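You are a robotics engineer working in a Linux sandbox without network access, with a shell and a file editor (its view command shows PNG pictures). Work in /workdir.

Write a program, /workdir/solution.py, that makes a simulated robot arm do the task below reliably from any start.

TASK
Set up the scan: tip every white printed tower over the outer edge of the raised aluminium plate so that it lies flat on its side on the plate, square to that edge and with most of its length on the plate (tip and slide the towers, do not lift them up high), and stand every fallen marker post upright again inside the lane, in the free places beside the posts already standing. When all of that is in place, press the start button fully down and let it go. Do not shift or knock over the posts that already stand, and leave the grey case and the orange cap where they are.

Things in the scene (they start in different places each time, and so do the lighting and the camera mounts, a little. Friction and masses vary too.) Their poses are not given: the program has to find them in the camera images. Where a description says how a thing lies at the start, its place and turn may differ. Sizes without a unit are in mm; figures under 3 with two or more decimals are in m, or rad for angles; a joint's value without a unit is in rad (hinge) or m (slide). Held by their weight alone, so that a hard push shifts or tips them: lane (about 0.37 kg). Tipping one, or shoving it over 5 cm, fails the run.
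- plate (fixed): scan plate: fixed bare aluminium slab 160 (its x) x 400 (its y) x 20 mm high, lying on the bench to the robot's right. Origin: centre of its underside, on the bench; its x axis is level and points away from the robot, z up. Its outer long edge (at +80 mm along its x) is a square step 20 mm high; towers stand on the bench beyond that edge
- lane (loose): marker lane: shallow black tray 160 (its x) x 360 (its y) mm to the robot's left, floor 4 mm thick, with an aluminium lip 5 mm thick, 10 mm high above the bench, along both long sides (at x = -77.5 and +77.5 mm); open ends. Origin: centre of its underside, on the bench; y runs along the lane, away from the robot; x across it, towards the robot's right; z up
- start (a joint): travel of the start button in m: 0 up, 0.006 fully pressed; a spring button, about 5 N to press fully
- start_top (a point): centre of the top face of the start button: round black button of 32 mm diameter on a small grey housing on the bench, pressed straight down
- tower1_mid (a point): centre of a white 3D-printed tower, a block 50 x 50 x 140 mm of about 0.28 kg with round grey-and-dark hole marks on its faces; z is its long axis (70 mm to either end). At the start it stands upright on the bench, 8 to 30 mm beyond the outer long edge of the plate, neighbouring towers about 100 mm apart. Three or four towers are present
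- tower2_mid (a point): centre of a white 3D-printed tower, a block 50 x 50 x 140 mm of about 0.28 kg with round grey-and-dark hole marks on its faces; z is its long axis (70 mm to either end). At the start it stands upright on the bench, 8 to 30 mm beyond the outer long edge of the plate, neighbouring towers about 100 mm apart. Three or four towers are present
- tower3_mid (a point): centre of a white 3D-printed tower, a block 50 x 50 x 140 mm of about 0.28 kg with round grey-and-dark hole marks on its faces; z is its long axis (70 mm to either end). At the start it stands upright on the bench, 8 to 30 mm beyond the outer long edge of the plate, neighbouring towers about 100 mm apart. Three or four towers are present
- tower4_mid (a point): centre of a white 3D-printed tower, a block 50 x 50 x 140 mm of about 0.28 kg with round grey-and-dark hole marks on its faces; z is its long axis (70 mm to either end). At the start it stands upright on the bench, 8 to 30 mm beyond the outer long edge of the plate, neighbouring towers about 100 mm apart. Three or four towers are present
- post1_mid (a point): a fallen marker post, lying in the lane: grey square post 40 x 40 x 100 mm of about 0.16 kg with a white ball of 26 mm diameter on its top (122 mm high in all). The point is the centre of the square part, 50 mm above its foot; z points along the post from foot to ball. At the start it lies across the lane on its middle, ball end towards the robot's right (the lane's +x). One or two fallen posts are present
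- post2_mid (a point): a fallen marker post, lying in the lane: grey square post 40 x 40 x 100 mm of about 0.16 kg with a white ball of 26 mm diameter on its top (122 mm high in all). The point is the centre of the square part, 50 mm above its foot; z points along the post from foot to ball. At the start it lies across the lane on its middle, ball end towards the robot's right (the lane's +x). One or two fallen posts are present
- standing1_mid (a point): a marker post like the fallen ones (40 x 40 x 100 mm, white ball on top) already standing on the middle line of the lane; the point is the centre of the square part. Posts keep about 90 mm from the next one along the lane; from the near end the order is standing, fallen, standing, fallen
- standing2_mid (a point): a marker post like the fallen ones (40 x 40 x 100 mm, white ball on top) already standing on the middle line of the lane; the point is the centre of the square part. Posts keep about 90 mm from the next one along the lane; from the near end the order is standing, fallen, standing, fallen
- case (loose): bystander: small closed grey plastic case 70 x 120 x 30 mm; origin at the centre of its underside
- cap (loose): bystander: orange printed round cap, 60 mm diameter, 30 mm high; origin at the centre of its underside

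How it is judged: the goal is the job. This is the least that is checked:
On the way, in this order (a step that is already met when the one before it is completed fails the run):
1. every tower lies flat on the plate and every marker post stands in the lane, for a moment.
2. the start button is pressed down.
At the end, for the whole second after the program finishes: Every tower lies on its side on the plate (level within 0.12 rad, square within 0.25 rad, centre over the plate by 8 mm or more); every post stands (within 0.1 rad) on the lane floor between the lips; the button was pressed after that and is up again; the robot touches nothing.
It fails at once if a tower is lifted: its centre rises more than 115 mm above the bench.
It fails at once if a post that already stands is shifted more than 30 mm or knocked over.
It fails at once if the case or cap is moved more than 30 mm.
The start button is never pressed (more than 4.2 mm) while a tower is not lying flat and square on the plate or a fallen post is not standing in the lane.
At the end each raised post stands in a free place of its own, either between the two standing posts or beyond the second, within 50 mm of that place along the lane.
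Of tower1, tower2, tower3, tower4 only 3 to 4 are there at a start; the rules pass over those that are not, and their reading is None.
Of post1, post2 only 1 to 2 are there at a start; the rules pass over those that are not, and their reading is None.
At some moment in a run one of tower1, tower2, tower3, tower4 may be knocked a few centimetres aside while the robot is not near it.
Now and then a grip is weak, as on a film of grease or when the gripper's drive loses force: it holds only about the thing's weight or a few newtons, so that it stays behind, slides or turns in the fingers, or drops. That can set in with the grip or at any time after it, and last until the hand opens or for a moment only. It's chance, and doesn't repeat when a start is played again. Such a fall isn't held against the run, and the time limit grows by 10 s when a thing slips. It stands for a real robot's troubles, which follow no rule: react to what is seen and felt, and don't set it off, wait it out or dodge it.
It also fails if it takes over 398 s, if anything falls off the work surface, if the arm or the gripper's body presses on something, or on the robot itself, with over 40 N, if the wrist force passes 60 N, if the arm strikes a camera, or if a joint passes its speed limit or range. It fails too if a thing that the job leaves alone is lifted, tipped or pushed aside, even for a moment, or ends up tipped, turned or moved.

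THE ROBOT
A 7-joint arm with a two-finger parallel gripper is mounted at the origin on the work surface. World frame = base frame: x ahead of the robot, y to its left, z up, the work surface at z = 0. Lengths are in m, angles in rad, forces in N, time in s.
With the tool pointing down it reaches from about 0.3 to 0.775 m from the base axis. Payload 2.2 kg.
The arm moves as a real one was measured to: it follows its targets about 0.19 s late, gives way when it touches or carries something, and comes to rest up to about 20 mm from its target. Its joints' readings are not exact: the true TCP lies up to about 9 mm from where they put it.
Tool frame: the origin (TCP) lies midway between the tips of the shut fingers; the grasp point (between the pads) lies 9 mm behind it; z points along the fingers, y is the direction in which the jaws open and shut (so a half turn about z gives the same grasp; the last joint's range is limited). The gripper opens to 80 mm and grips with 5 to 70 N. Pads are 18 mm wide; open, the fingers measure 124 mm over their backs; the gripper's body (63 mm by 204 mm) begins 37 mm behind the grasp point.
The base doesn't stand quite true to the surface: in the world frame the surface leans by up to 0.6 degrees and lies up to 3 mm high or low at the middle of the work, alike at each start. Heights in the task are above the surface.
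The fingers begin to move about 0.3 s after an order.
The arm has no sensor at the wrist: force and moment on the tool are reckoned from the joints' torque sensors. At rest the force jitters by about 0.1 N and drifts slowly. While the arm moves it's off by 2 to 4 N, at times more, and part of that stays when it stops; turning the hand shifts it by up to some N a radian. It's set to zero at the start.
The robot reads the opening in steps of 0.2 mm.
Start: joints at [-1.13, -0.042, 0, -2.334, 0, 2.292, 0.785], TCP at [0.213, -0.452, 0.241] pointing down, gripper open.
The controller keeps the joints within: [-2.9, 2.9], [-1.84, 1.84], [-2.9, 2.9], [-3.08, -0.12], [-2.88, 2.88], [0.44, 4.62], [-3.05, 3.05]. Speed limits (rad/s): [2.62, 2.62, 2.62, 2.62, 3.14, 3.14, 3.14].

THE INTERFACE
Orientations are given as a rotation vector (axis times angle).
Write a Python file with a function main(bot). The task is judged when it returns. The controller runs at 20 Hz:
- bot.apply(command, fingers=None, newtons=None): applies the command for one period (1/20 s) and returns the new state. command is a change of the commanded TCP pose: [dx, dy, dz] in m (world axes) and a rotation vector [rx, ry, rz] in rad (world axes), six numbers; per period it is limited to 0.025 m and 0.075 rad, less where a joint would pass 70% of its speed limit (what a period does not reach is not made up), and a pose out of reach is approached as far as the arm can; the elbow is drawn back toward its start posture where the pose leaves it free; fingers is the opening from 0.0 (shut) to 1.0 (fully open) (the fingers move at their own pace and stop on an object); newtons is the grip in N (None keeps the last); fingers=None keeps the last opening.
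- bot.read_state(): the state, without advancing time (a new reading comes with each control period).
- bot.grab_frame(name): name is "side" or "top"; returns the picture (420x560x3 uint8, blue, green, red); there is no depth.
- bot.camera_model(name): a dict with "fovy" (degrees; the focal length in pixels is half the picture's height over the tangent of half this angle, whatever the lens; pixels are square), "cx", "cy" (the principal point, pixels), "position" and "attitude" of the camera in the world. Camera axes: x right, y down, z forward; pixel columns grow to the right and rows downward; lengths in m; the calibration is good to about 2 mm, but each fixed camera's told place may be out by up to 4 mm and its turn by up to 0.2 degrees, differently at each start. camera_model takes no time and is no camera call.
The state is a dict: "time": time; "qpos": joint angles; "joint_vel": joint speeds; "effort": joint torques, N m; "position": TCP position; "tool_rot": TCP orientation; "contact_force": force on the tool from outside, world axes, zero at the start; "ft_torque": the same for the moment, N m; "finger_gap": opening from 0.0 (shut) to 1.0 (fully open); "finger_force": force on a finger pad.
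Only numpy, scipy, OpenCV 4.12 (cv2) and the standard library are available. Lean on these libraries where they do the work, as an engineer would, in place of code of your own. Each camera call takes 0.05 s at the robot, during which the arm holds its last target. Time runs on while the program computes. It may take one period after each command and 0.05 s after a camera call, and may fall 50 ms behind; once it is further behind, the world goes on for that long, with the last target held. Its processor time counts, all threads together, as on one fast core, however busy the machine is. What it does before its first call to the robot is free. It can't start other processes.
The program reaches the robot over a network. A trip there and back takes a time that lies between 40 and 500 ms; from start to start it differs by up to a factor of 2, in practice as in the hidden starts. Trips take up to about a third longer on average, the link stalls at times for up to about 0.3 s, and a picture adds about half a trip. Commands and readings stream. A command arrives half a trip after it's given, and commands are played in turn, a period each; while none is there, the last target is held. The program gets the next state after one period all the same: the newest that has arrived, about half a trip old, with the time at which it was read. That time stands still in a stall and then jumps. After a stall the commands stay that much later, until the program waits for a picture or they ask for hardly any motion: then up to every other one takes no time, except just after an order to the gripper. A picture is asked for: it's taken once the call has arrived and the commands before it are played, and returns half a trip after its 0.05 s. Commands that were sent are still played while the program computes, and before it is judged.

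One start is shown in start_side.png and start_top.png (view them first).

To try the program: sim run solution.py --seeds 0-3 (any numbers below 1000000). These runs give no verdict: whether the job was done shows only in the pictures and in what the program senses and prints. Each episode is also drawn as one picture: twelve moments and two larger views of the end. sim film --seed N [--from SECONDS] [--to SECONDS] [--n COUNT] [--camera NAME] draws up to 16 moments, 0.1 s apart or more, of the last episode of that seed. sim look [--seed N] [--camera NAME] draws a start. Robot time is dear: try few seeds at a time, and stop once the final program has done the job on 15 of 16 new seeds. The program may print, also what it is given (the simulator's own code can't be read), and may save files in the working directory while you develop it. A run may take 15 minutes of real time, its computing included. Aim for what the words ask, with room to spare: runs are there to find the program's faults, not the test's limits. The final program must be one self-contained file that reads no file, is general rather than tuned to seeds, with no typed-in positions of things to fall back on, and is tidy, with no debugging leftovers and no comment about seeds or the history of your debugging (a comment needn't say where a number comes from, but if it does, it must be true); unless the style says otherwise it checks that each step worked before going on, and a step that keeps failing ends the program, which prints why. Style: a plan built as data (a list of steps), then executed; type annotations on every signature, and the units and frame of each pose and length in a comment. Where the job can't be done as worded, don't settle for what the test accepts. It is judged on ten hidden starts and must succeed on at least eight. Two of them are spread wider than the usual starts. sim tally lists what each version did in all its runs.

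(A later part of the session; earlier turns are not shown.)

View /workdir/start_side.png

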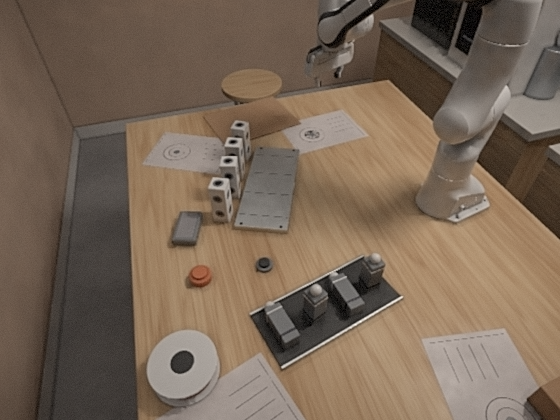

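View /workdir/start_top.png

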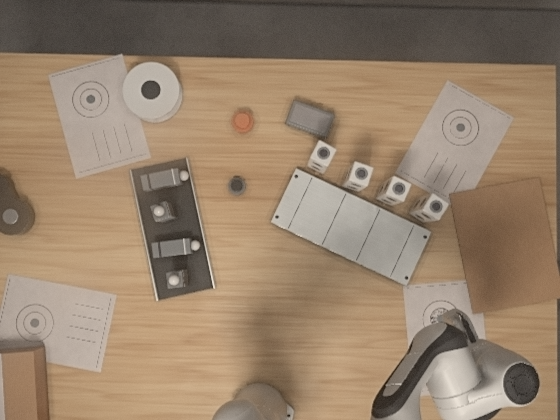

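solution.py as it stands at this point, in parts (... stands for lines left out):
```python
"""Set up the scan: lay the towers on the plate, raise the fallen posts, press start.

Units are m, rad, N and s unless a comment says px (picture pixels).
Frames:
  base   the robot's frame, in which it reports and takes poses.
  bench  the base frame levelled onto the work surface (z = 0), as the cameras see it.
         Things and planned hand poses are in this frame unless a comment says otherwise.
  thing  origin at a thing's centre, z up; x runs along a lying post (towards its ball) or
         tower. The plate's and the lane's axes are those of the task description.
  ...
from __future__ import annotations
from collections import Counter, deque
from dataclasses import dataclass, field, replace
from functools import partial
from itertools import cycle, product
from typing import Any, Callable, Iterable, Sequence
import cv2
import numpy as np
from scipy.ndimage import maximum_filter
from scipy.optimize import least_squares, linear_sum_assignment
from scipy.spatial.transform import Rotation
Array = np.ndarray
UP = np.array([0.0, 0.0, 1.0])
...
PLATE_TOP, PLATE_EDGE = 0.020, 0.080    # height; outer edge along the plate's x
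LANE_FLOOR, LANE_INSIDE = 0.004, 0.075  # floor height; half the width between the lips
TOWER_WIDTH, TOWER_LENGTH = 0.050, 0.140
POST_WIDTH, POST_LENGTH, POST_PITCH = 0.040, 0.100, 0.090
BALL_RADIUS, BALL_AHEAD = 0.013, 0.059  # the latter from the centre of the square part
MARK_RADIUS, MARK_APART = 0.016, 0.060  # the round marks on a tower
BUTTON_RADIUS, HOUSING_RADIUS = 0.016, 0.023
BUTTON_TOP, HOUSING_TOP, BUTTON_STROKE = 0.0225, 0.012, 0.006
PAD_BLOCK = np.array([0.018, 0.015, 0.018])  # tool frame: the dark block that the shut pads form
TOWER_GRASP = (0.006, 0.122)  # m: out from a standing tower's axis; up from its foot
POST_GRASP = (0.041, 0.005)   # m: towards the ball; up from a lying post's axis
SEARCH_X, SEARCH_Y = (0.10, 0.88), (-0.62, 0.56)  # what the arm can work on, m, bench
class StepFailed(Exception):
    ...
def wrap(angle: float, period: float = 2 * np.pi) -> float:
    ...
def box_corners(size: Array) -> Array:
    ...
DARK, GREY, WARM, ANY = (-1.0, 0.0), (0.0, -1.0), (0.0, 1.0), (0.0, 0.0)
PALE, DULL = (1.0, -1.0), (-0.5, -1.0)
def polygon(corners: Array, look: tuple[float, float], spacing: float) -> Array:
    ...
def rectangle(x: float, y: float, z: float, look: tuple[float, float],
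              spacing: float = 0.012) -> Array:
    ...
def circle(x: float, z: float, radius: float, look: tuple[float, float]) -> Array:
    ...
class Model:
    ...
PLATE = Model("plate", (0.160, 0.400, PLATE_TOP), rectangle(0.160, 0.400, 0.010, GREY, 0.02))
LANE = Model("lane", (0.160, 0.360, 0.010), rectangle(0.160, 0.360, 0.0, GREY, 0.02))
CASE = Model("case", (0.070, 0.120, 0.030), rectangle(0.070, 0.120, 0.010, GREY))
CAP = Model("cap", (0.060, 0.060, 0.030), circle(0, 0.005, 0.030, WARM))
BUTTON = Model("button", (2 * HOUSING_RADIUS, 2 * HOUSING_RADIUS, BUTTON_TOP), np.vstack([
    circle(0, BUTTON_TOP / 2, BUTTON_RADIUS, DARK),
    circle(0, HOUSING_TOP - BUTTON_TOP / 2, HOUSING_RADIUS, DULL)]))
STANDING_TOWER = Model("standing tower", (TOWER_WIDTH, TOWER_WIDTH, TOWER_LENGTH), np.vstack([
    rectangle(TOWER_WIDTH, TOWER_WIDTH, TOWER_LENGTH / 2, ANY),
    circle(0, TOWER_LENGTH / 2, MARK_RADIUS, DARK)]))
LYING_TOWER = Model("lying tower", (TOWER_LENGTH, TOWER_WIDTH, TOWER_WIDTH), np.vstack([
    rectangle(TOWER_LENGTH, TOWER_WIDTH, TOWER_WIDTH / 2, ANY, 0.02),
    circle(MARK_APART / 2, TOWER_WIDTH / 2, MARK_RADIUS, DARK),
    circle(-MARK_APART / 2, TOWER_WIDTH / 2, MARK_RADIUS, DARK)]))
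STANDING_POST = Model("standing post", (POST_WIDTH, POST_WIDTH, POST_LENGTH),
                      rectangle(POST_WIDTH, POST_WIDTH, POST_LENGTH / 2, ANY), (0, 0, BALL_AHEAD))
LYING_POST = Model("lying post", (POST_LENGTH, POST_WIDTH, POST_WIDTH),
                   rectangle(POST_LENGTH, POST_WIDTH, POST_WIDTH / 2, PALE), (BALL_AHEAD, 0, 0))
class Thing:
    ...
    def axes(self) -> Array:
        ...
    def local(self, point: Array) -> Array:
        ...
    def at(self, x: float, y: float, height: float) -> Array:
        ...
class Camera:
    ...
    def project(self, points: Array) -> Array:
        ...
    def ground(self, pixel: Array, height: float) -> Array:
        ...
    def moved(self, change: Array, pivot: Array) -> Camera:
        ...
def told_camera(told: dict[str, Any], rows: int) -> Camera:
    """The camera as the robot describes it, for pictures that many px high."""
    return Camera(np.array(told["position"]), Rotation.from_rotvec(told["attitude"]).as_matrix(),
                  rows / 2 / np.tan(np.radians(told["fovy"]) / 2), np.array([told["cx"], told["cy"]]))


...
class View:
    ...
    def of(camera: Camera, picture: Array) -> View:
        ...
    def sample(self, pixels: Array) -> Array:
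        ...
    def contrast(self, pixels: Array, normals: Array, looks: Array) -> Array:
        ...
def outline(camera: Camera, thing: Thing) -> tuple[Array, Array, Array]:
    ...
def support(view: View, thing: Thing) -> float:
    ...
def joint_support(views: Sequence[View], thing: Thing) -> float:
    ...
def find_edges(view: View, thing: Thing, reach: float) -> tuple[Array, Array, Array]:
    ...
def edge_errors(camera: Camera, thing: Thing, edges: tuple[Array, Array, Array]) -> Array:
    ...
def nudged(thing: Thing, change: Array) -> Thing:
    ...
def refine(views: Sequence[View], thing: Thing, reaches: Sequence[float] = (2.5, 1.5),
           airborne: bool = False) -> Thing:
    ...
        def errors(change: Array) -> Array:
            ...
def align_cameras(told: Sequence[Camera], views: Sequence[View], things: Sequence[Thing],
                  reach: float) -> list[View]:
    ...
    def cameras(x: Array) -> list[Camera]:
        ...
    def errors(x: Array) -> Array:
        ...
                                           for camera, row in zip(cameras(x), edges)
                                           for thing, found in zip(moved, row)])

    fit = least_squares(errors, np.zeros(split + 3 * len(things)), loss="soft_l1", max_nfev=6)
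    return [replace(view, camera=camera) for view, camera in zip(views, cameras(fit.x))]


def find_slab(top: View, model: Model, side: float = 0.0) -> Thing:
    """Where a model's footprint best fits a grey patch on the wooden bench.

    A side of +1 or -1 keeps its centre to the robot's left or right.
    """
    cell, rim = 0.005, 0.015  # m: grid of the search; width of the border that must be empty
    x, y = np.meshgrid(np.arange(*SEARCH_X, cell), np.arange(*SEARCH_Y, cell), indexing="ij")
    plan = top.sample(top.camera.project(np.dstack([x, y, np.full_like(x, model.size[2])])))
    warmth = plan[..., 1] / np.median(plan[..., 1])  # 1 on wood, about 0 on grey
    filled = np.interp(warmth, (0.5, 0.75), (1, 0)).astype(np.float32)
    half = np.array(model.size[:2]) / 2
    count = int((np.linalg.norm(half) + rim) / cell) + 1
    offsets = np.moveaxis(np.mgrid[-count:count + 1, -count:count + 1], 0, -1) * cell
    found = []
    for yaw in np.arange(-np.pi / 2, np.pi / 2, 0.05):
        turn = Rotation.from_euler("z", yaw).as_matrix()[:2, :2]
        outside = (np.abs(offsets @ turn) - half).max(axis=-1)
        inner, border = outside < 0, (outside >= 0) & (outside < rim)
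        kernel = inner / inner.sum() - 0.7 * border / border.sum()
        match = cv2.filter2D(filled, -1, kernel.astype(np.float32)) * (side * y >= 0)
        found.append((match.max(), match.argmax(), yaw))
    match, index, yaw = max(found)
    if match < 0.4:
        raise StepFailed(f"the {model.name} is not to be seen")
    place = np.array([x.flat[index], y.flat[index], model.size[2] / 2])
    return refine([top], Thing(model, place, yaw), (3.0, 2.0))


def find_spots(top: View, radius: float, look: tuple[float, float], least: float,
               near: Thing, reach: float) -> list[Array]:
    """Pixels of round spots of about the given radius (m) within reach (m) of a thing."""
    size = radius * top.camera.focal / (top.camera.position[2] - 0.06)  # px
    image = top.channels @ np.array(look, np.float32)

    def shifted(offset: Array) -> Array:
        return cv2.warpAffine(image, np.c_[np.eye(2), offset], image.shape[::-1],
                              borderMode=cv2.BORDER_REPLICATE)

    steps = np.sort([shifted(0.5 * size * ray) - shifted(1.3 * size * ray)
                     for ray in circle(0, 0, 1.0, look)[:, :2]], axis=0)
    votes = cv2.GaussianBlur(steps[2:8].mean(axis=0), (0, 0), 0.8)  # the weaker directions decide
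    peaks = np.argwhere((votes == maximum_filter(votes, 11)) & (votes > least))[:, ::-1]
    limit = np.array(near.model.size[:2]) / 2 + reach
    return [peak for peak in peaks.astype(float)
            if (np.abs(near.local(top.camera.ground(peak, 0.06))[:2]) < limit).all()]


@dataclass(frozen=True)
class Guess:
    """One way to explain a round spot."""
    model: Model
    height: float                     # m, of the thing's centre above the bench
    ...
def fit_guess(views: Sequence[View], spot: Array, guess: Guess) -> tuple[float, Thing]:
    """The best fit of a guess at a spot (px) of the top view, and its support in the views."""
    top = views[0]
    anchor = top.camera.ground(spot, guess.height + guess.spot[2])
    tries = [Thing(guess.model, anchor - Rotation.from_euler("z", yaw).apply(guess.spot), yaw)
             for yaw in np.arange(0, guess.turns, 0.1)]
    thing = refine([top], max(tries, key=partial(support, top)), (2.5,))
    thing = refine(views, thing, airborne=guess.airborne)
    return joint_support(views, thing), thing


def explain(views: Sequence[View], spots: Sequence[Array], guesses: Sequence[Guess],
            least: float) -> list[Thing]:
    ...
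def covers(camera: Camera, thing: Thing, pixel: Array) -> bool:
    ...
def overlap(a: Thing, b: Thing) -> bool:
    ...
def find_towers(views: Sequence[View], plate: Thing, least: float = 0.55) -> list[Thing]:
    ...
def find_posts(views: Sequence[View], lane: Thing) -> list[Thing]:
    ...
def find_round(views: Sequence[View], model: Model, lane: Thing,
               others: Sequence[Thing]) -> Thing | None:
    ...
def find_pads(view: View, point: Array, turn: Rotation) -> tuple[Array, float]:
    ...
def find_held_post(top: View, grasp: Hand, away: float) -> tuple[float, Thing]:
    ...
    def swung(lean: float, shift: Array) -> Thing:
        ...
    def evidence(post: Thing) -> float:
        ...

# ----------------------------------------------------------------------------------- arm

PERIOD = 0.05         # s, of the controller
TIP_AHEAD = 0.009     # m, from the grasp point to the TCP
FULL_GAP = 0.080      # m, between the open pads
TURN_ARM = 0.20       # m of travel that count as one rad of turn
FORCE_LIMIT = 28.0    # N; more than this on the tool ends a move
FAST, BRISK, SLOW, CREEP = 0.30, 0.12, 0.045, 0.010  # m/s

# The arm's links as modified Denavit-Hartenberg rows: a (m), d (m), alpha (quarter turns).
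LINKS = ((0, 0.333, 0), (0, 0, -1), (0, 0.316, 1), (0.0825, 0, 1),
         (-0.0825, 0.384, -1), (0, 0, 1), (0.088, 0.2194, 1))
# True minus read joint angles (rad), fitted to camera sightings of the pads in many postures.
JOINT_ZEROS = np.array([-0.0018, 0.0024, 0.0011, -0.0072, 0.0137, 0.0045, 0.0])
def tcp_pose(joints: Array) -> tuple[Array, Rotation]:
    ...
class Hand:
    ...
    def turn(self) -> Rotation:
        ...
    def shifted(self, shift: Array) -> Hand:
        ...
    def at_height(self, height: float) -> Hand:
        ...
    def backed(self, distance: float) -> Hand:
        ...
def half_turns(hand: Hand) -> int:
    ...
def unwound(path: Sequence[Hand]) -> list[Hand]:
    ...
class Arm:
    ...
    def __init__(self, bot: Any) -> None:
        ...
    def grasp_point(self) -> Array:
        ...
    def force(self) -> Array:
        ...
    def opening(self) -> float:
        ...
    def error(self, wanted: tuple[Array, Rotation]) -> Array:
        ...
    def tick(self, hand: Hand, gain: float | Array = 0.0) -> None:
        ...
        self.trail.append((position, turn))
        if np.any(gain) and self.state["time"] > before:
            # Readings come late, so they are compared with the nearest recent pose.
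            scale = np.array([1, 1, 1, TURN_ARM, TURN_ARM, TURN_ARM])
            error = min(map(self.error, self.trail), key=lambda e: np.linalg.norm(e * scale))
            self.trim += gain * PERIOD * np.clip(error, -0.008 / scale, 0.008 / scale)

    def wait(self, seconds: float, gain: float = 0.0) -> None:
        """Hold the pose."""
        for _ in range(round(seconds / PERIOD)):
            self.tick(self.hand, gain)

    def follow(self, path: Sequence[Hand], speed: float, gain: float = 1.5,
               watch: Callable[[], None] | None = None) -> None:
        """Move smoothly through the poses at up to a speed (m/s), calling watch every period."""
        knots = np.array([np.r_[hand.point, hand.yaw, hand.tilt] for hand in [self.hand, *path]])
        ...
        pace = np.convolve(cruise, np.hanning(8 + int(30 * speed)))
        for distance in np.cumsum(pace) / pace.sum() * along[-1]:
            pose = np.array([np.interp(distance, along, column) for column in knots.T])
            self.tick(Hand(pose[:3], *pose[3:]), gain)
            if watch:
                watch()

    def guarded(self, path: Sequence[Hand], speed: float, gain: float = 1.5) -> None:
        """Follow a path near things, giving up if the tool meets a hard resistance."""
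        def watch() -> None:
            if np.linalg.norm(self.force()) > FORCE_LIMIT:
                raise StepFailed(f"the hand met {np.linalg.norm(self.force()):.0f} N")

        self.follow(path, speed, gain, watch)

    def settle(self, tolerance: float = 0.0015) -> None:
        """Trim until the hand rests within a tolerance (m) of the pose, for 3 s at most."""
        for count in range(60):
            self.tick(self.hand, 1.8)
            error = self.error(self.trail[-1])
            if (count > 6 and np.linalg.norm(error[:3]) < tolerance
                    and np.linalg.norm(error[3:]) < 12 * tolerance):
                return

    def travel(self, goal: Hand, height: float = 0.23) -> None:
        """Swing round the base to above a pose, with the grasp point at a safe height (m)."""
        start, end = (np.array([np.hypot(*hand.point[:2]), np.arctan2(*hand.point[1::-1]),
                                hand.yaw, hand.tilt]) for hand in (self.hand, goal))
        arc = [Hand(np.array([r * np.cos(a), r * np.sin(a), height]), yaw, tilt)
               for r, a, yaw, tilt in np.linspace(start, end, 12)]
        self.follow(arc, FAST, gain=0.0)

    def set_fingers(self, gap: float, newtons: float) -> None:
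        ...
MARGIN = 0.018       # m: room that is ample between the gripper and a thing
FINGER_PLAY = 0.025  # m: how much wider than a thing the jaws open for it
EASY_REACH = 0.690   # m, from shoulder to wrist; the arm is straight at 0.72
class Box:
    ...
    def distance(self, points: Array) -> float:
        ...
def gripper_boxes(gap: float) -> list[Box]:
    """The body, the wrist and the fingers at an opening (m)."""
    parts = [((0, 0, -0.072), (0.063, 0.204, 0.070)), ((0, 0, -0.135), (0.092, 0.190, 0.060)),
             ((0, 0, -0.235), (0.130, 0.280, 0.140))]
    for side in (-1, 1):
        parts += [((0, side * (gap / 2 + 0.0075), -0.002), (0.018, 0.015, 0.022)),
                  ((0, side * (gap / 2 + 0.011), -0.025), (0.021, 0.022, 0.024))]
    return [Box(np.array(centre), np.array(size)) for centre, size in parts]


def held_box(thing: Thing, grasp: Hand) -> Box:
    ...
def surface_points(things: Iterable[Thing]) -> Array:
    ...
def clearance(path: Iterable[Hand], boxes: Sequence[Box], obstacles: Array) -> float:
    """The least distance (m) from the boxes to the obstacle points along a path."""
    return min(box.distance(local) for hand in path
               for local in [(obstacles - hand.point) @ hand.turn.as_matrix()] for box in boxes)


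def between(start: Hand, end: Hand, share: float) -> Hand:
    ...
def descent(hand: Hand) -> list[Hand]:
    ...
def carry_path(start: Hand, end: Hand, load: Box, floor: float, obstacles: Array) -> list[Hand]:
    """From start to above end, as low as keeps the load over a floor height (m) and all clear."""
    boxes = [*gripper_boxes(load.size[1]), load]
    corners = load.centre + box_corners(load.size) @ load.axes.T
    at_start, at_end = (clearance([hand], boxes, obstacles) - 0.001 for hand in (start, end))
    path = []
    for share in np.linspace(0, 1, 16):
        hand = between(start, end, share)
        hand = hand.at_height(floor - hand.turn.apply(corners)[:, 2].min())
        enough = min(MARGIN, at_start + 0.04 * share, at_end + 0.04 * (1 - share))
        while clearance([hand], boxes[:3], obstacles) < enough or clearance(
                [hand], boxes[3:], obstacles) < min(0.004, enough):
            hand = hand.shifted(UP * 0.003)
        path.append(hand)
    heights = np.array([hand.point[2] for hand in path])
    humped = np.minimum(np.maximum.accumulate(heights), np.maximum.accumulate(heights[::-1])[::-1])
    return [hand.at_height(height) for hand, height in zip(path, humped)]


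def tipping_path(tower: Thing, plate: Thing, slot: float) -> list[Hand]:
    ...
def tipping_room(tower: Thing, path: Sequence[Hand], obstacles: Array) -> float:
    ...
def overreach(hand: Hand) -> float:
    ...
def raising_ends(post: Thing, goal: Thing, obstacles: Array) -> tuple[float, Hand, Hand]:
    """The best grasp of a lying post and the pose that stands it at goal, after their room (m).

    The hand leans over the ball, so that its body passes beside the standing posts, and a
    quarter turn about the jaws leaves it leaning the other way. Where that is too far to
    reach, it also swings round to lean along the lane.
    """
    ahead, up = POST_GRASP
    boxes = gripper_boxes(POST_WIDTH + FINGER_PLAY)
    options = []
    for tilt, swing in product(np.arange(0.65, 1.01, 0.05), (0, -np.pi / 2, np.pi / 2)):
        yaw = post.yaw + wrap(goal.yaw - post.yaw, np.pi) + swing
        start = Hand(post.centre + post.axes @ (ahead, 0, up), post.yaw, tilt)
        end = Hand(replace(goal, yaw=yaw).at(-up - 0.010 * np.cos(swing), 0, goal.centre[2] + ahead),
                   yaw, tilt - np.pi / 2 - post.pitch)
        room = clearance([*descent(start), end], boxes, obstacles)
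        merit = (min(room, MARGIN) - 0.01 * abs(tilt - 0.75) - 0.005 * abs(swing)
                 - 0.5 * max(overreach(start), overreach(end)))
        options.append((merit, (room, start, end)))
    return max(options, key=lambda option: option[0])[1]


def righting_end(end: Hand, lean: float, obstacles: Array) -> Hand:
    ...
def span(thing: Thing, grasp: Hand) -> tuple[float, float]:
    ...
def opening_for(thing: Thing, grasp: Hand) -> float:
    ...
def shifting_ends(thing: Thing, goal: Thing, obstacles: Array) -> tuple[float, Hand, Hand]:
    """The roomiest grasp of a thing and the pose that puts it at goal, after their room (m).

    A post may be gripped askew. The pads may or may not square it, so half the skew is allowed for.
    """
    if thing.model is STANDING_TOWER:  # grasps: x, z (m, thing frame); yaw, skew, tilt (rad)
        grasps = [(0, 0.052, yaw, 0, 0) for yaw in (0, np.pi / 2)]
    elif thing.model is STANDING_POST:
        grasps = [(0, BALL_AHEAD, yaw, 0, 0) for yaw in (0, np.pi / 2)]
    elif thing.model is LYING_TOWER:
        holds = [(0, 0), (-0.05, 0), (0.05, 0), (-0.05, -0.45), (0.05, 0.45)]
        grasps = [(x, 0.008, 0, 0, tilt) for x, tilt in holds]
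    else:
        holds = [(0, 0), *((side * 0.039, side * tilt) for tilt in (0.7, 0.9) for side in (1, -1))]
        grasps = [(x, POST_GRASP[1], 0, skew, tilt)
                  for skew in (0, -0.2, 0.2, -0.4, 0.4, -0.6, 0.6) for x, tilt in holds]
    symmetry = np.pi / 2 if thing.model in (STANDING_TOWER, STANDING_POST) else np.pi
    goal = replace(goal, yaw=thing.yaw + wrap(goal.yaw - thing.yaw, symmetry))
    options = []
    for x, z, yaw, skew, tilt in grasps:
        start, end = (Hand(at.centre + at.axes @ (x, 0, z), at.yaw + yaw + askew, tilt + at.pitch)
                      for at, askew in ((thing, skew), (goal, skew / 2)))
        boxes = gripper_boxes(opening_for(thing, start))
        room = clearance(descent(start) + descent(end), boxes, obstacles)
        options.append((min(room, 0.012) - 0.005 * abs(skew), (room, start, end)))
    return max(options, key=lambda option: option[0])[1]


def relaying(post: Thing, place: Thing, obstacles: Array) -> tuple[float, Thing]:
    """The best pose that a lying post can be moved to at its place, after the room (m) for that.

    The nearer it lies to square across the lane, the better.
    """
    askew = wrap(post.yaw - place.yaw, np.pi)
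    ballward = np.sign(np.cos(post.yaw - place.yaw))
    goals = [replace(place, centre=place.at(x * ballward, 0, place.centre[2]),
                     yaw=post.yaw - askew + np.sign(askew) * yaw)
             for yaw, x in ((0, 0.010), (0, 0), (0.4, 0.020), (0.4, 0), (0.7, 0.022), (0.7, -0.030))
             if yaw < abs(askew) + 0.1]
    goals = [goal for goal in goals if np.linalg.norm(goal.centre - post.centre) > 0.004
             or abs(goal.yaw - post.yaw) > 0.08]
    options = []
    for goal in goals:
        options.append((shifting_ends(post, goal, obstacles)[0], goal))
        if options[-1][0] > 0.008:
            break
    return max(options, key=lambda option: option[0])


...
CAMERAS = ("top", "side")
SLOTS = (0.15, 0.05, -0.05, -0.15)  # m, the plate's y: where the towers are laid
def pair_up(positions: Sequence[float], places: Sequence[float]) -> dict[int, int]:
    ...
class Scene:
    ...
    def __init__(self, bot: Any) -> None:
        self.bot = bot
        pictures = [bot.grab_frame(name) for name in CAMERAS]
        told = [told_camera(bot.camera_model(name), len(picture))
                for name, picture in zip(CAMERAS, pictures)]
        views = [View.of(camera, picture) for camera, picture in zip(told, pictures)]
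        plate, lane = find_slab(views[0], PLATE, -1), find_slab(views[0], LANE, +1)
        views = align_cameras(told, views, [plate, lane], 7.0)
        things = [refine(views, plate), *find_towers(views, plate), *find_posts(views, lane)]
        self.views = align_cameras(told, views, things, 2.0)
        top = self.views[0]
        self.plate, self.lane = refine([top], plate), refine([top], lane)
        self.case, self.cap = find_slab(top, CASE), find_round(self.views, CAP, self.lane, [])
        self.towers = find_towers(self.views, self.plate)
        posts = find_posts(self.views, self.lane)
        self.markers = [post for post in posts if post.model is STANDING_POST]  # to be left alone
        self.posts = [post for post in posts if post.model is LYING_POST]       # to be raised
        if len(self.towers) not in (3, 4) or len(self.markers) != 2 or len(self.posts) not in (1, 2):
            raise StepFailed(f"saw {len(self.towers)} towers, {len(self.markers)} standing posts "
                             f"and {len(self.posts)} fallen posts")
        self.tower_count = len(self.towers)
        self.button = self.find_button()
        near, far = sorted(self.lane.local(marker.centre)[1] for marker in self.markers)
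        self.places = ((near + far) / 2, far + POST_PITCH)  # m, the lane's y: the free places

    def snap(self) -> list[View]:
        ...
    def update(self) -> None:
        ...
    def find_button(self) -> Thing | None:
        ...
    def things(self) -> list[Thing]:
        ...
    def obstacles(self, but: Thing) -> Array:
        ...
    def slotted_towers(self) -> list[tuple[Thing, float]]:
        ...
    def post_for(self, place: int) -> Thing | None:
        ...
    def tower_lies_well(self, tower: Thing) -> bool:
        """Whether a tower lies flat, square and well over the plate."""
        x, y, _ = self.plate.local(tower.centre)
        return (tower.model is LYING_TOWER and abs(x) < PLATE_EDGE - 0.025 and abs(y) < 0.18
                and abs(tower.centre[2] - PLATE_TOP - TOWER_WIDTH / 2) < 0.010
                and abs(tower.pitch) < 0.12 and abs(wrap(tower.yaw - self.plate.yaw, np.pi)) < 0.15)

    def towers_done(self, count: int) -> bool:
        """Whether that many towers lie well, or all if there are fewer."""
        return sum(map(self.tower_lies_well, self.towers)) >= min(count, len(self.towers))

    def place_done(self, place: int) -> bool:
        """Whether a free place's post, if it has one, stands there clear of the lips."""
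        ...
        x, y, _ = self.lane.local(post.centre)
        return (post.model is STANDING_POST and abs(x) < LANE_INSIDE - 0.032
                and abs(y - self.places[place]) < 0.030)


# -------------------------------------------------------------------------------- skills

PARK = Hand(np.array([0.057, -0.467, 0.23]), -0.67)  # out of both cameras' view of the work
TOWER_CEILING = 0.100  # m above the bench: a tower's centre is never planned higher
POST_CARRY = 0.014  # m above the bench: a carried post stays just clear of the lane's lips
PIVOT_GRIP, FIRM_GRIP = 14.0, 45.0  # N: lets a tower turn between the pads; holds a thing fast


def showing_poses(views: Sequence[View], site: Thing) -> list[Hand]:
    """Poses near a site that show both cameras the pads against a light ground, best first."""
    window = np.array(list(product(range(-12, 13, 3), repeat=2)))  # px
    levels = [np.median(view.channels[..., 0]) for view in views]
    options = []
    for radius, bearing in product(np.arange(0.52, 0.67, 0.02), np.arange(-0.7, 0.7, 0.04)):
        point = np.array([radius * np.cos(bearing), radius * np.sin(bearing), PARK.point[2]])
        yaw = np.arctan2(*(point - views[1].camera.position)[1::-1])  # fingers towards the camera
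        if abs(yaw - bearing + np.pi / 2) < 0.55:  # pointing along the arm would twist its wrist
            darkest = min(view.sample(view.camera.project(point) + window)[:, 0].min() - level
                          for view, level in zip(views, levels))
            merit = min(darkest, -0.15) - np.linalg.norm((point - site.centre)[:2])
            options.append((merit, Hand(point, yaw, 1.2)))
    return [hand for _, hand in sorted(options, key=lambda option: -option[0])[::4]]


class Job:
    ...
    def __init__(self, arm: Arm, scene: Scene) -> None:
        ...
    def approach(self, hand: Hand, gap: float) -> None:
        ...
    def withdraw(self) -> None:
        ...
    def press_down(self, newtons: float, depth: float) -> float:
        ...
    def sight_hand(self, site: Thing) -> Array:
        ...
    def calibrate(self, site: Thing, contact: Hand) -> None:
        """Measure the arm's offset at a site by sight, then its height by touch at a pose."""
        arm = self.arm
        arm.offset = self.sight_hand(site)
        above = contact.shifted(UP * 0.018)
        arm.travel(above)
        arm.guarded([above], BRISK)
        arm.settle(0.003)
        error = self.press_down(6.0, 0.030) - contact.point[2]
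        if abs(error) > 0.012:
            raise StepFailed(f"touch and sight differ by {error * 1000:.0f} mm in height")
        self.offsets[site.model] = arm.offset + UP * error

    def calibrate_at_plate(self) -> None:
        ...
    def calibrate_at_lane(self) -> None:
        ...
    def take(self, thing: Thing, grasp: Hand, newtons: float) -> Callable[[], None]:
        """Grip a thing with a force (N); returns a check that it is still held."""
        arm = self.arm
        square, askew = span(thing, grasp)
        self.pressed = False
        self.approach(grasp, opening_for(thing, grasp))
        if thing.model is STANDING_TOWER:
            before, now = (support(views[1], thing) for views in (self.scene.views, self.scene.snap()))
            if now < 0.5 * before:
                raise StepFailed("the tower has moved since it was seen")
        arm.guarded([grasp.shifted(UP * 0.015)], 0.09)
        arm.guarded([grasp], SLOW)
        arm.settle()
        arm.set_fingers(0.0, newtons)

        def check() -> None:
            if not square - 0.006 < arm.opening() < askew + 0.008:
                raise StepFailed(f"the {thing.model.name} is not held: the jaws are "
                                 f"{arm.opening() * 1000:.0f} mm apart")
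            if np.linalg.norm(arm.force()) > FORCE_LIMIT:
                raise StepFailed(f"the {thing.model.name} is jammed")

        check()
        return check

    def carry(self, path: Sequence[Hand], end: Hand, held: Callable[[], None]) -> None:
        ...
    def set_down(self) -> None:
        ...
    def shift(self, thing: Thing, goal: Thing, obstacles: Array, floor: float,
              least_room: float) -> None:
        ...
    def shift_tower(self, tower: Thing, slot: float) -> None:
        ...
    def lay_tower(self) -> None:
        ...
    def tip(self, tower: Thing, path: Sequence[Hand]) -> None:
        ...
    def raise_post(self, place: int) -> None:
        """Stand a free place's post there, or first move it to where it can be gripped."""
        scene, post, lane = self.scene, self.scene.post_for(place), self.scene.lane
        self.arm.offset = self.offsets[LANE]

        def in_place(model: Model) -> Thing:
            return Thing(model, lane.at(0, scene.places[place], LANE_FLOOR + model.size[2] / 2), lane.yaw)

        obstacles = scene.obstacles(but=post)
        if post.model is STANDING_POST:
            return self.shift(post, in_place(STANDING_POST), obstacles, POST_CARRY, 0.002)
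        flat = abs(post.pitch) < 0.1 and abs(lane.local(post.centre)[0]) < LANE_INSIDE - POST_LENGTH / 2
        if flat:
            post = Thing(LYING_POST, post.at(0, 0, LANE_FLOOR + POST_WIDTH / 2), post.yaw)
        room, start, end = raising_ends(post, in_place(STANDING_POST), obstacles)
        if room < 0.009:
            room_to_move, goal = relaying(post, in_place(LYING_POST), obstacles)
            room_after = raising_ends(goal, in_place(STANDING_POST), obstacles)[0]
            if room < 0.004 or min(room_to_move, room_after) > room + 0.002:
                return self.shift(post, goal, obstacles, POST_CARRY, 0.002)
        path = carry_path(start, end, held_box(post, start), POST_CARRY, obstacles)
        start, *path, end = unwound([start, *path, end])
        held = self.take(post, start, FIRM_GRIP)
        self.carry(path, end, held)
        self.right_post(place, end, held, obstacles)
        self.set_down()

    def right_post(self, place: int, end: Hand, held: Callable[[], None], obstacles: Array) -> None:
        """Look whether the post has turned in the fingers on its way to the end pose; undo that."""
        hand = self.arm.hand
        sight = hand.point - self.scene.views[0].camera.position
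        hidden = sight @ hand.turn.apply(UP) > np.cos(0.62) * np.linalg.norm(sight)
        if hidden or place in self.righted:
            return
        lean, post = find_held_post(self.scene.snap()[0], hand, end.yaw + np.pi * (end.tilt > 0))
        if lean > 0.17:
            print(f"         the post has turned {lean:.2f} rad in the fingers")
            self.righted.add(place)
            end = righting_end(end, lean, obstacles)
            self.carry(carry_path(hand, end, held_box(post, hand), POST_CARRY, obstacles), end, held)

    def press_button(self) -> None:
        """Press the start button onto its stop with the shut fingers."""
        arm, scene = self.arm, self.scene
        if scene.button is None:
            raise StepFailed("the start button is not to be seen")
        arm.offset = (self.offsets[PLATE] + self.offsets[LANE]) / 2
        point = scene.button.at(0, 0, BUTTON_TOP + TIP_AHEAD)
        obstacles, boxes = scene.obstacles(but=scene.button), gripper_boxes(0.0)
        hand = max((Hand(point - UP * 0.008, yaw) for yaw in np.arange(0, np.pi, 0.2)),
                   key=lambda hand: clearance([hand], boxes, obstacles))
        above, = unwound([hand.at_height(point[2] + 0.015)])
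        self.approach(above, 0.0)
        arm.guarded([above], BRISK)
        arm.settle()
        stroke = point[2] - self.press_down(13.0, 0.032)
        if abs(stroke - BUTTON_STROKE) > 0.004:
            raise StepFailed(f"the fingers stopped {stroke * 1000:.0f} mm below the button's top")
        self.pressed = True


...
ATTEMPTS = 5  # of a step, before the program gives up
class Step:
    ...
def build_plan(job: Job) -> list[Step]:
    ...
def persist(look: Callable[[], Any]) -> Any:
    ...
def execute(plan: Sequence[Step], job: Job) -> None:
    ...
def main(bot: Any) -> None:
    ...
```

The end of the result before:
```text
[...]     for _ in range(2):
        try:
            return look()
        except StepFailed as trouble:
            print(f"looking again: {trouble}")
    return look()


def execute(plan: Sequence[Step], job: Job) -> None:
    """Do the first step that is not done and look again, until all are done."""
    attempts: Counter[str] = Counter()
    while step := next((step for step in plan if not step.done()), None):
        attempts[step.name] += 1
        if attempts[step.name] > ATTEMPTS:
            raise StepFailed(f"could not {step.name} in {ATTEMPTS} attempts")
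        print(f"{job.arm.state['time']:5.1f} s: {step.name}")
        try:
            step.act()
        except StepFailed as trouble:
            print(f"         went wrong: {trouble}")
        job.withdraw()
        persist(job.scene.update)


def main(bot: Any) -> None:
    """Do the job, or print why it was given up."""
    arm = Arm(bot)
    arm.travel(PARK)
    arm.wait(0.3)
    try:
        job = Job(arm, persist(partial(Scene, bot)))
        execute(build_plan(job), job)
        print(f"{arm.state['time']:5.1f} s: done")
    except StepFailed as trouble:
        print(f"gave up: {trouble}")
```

```bash
cd /workdir; python3 - <<'E'
s=open('solution.py').read()
def R(a,b):
    global s
    assert a in s,a
    s=s.replace(a,b)
R('''    return Camera(np.array(told["position"]), Rotation.from_rotvec(told["attitude"]).as_matrix(),
                  rows / 2 / np.tan(np.radians(told["fovy"]) / 2), np.array([told["cx"], told["cy"]]))''','''    focal = rows / 2 / np.tan(np.radians(told["fovy"]) / 2)
    return Camera(np.array(told["position"]), Rotation.from_rotvec(told["attitude"]).as_matrix(),
                  focal, np.array([told["cx"], told["cy"]]))''')
R('''def find_slab(top: View, model: Model, side: float = 0.0) -> Thing:
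    """Where a model's footprint best fits a grey patch on the wooden bench.

    A side of +1 or -1 keeps its centre to the robot's left or right.
    """''','''def find_slab(top: View, model: Model, y_range: tuple[float, float] = SEARCH_Y) -> Thing | None:
    """Where a model's footprint best fits a grey patch, its centre within a range of y (m)."""''')
R("    found = []\n    for yaw in np.arange(-np.pi / 2","    allowed = (y_range[0] <= y) & (y <= y_range[1])\n    found = []\n    for yaw in np.arange(-np.pi / 2")
R("* (side * y >= 0)","* allowed")
R('''        raise StepFailed(f"the {model.name} is not to be seen")
    place''','''        return None
    place''')
R('''def find_spots(''','''def find_fixtures(top: View) -> tuple[Thing, Thing]:
    """The plate, on the robot's right with its x outwards, and the lane with its y outwards."""
    plate = find_slab(top, PLATE, (SEARCH_Y[0], 0.0))
    lane = plate and find_slab(top, LANE, (plate.centre[1] + PLATE.size[0], SEARCH_Y[1]))
    if lane is None:
        raise StepFailed("the plate or the lane is not to be seen")
    return tuple(replace(slab, yaw=wrap(slab.yaw + np.pi * (slab.axes[:, axis] @ slab.centre < 0)))
                 for slab, axis in ((plate, 0), (lane, 1)))


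def find_spots(''')
R("find_slab(views[0], PLATE, -1), find_slab(views[0], LANE, +1)","find_fixtures(views[0])")
R("FORCE_LIMIT = 28.0","FORCE_LIMIT = 25.0")
R('''    def wait(self, seconds: float, gain: float = 0.0) -> None:
        """Hold the pose."""
        for _ in range(round(seconds / PERIOD)):
            self.tick(self.hand, gain)''','''    def wait(self, seconds: float) -> None:
        """Hold the pose."""
        for _ in range(round(seconds / PERIOD)):
            self.tick(self.hand)''')
a=s.index("    def guarded"); b=s.index("    def settle")
s=s[:a]+'''    def check_force(self) -> None:
        """Give way and fail the attempt if the tool meets a hard resistance."""
        newtons = np.linalg.norm(self.force())
        if newtons > FORCE_LIMIT:
            self.follow([self.hand.shifted(0.025 * self.force() / newtons)], BRISK, gain=0.0)
            raise StepFailed(f"the hand met {newtons:.0f} N")

    def guarded(self, goal: Hand, speed: float) -> None:
        """Move straight to a pose near things at up to a speed (m/s), watching the force."""
        self.follow([goal], speed, watch=self.check_force)

'''+s[b:]
R("            self.tick(self.hand, 1.8)\n","            self.tick(self.hand, 1.8)\n            self.check_force()\n")
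R("arm.guarded([above], BRISK)","arm.guarded(above, BRISK)")
R("arm.guarded([grasp.shifted(UP * 0.015)], 0.09)\n        arm.guarded([grasp], SLOW)","arm.guarded(grasp.shifted(UP * 0.015), 0.09)\n        arm.guarded(grasp, SLOW)")
R('''            if np.linalg.norm(arm.force()) > FORCE_LIMIT:
                raise StepFailed(f"the {thing.model.name} is jammed")
''','''            arm.check_force()
''')
R('''    def travel(self, goal: Hand, height: float = 0.23) -> None:
        """Swing round the base to above a pose, with the grasp point at a safe height (m)."""''','''    def travel(self, goal: Hand) -> None:
        """Swing round the base to above a pose, clear of everything on the bench."""''')
R("r * np.sin(a), height])","r * np.sin(a), SAFE_HEIGHT])")
R("FAST, BRISK,","SAFE_HEIGHT = 0.23    # m above the bench, of the grasp point as the arm travels\nFAST, BRISK,")
R("PARK = Hand(np.array([0.057, -0.467, 0.23]), -0.67)  # out of both cameras' view of the work","PARK = Hand(np.array([0.057, -0.467, SAFE_HEIGHT]), -0.67)  # m and rad, bench: hides no work")
R("PARK.point[2]","SAFE_HEIGHT")
R("(0, BALL_AHEAD, yaw, 0, 0)","(0, BALL_AHEAD + 0.004, yaw, 0, 0)")
R('''        end = Hand(replace(goal, yaw=yaw).at(-up - 0.010 * np.cos(swing), 0, goal.centre[2] + ahead),
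''','''        aside = 0.010 * np.cos(swing)  # m off the lane's middle, for more room
        end = Hand(replace(goal, yaw=yaw).at(-up - aside, 0, goal.centre[2] + ahead),
''')
R('''        if len(self.towers) not in (3, 4) or len(self.markers) != 2 or len(self.posts) not in (1, 2):''','''        if not (len(self.towers) in (3, 4) and len(self.markers) == 2
                and len(self.posts) in (1, 2)):''')
R('''            before, now = (support(views[1], thing) for views in (self.scene.views, self.scene.snap()))
            if now < 0.5 * before:''','''            side_before, side_now = self.scene.views[1], self.scene.snap()[1]
            if support(side_now, thing) < 0.5 * support(side_before, thing):''')
R('''            return Thing(model, lane.at(0, scene.places[place], LANE_FLOOR + model.size[2] / 2), lane.yaw)''','''            centre = lane.at(0, scene.places[place], LANE_FLOOR + model.size[2] / 2)
            return Thing(model, centre, lane.yaw)''')
R('''        flat = abs(post.pitch) < 0.1 and abs(lane.local(post.centre)[0]) < LANE_INSIDE - POST_LENGTH / 2
        if flat:''','''        between_lips = abs(lane.local(post.centre)[0]) < LANE_INSIDE - POST_LENGTH / 2
        if between_lips and abs(post.pitch) < 0.1:  # it lies flat on the floor''')
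R('''            self.carry(carry_path(hand, end, held_box(post, hand), POST_CARRY, obstacles), end, held)''','''            path = carry_path(hand, end, held_box(post, hand), POST_CARRY, obstacles)
            self.carry(path, end, held)''')
R('''    return min(box.distance(local) for hand in path
               for local in [(obstacles - hand.point) @ hand.turn.as_matrix()] for box in boxes)''','''    clouds = ((obstacles - hand.point) @ hand.turn.as_matrix() for hand in path)
    return min(box.distance(cloud) for cloud in clouds for box in boxes)''')
R('''    """The body, the wrist and the fingers at an opening (m)."""
''','''    """Three boxes for the body and the wrist, then four for the fingers at an opening (m)."""
''')
R('''        while clearance([hand], boxes[:3], obstacles) < enough or clearance(
                [hand], boxes[3:], obstacles) < min(0.004, enough):''','''        while (clearance([hand], boxes[:3], obstacles) < enough
               or clearance([hand], boxes[3:], obstacles) < min(0.004, enough)):''')
R("The best fit of a guess at a spot (px) of the top view, and its support in the views.","The support for the best fit of a guess at a spot (px) of the top view, and that fit.")
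R('"""The best grasp of a lying post and the pose that stands it at goal, after their room (m).','"""The room (m), the grasp and the end pose of the best way to stand a lying post at goal.')
R('"""The roomiest grasp of a thing and the pose that puts it at goal, after their room (m).','"""The room (m), the grasp and the end pose of the roomiest way to move a thing to goal.')
R('"""The best pose that a lying post can be moved to at its place, after the room (m) for that.','"""The room (m) for moving a lying post to a better pose at its place, and that pose.')
R('''    goals = [replace(place, centre=place.at(x * ballward, 0, place.centre[2]),
                     yaw=post.yaw - askew + np.sign(askew) * yaw)
             for yaw, x in ((0, 0.010), (0, 0), (0.4, 0.020), (0.4, 0), (0.7, 0.022), (0.7, -0.030))
             if yaw < abs(askew) + 0.1]''','''    # Poses to try, best first: rad off square, and m off the lane's middle towards the ball.
    poses = ((0, 0.010), (0, 0), (0.4, 0.020), (0.4, 0), (0.7, 0.022), (0.7, -0.030))
    goals = [replace(place, centre=place.at(x * ballward, 0, place.centre[2]),
                     yaw=post.yaw - askew + np.sign(askew) * yaw)
             for yaw, x in poses if yaw < abs(askew) + 0.1]''')
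R("# m, of the thing's centre above the bench","# m, of the thing's centre above the bench")
R('''    def towers_done(''','''    def summary(self) -> str:
        """Where the towers and the posts are: x, y (mm) in the plate's and the lane's frame."""
        return "; ".join(
            "{} at {:.0f}, {:.0f}".format(thing.model.name, *1000 * site.local(thing.centre)[:2])
            for site, things in ((self.plate, self.towers), (self.lane, self.posts))
            for thing in things)

    def towers_done(''')
R('''s: done")''','''s: done: {job.scene.summary()}")''')
R("Units are m, rad, N and s unless a comment says px (picture pixels).","Units are m, rad, N and s, in literals too, unless a comment says px (picture pixels) or mm.")
open('solution.py','w').write(s)
E
awk 'length>100{print FILENAME":"NR": "length}' solution.py
python3 - <<'E'
import ast
t=ast.parse(open('/workdir/solution.py').read())
for n in ast.walk(t):
    if isinstance(n,ast.FunctionDef) and (n.returns is None or any(a.annotation is None and a.arg!='self' for a in n.args.args)): print('unannotated',n.name)
E
cat solution.py - > dev2.py <<'E'
_rp=Job.raise_post; N=[0]
def rp(self,place):
    N[0]+=1; sc=self.scene; post=sc.post_for(place); lane=sc.lane; self.arm.offset=self.offsets[LANE]; ob=sc.obstacles(post)
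    print(post.model.name,lane.local(post.centre).round(3),round(wrap(post.yaw-lane.yaw),2))
    if N[0]==1:   # lay it askew, with a skewed grasp
        post=Thing(LYING_POST,post.at(0,0,.024),post.yaw); a=Hand(post.centre+post.axes@(.039,0,.005),post.yaw-.4,.8); b=Hand(lane.at(.04,sc.places[1]+.012,.029),lane.yaw+.1,.8)
        p=carry_path(a,b,held_box(post,a),POST_CARRY,ob); print(clearance([a,b],gripper_boxes(.075),ob)); a,*p,b=unwound([a,*p,b]); h=self.take(post,a,45); print('gap',self.arm.opening()); self.carry(p,b,h); return self.set_down()
    _rp(self,place)
    if post.model is LYING_POST and self.arm.hand.point[2]>.07 and N[0]<9: N[0]=10; sc.places=(sc.places[0],sc.places[1]-.0); Scene.place_done=lambda s,k,f=Scene.place_done: f(s,k) and (N[0]>10 or k==0)
Job.raise_post=rp
_bp=build_plan
def build_plan(job): return _bp(job)[:3]
E
sim run dev2.py --seeds 17; sim tally | tail -2
```

```text
seed 17: ran (137.43 s, 8.87 s of it while the program computed)
  peaks (forces smoothed over 0.04 s; joint_speed as a share of its limit): {'wrist_N': 29.31, 'joint_speed': 0.7}
  printed:
      1.6 s: calibrate at the lane
     26.6 s: raise the post of place 2
    lying post [-0.     0.148  0.017] 0.1
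    -0.003813011021899862
             went wrong: the lying post is not held: the jaws are 0 mm apart
     56.0 s: raise the post of place 2
    lying post [-0.     0.148  0.017] 0.1
             went wrong: the hand met 27 N
     76.0 s: raise the post of place 2
    lying post [0.017 0.154 0.017] -0.03
             went wrong: the hand met 26 N
    105.7 s: raise the post of place 2
    standing post [-0.019  0.171  0.049] 1.73
    134.7 s: done: standing tower at 125, -47; standing tower at 131, 154; standing tower at 109, 42; standing tower at 116, -143; standing post at -1, 139
seed 17 drawn, picture: /workdir/pics/film_56_17.png
1 run
version 17, dev2.py: 1 runs, on seeds 17; peak wrist force 29 N, highest fall 6 mm, largest shift of a thing to be left alone 120 mm
The program as it stands hasn't run.
```

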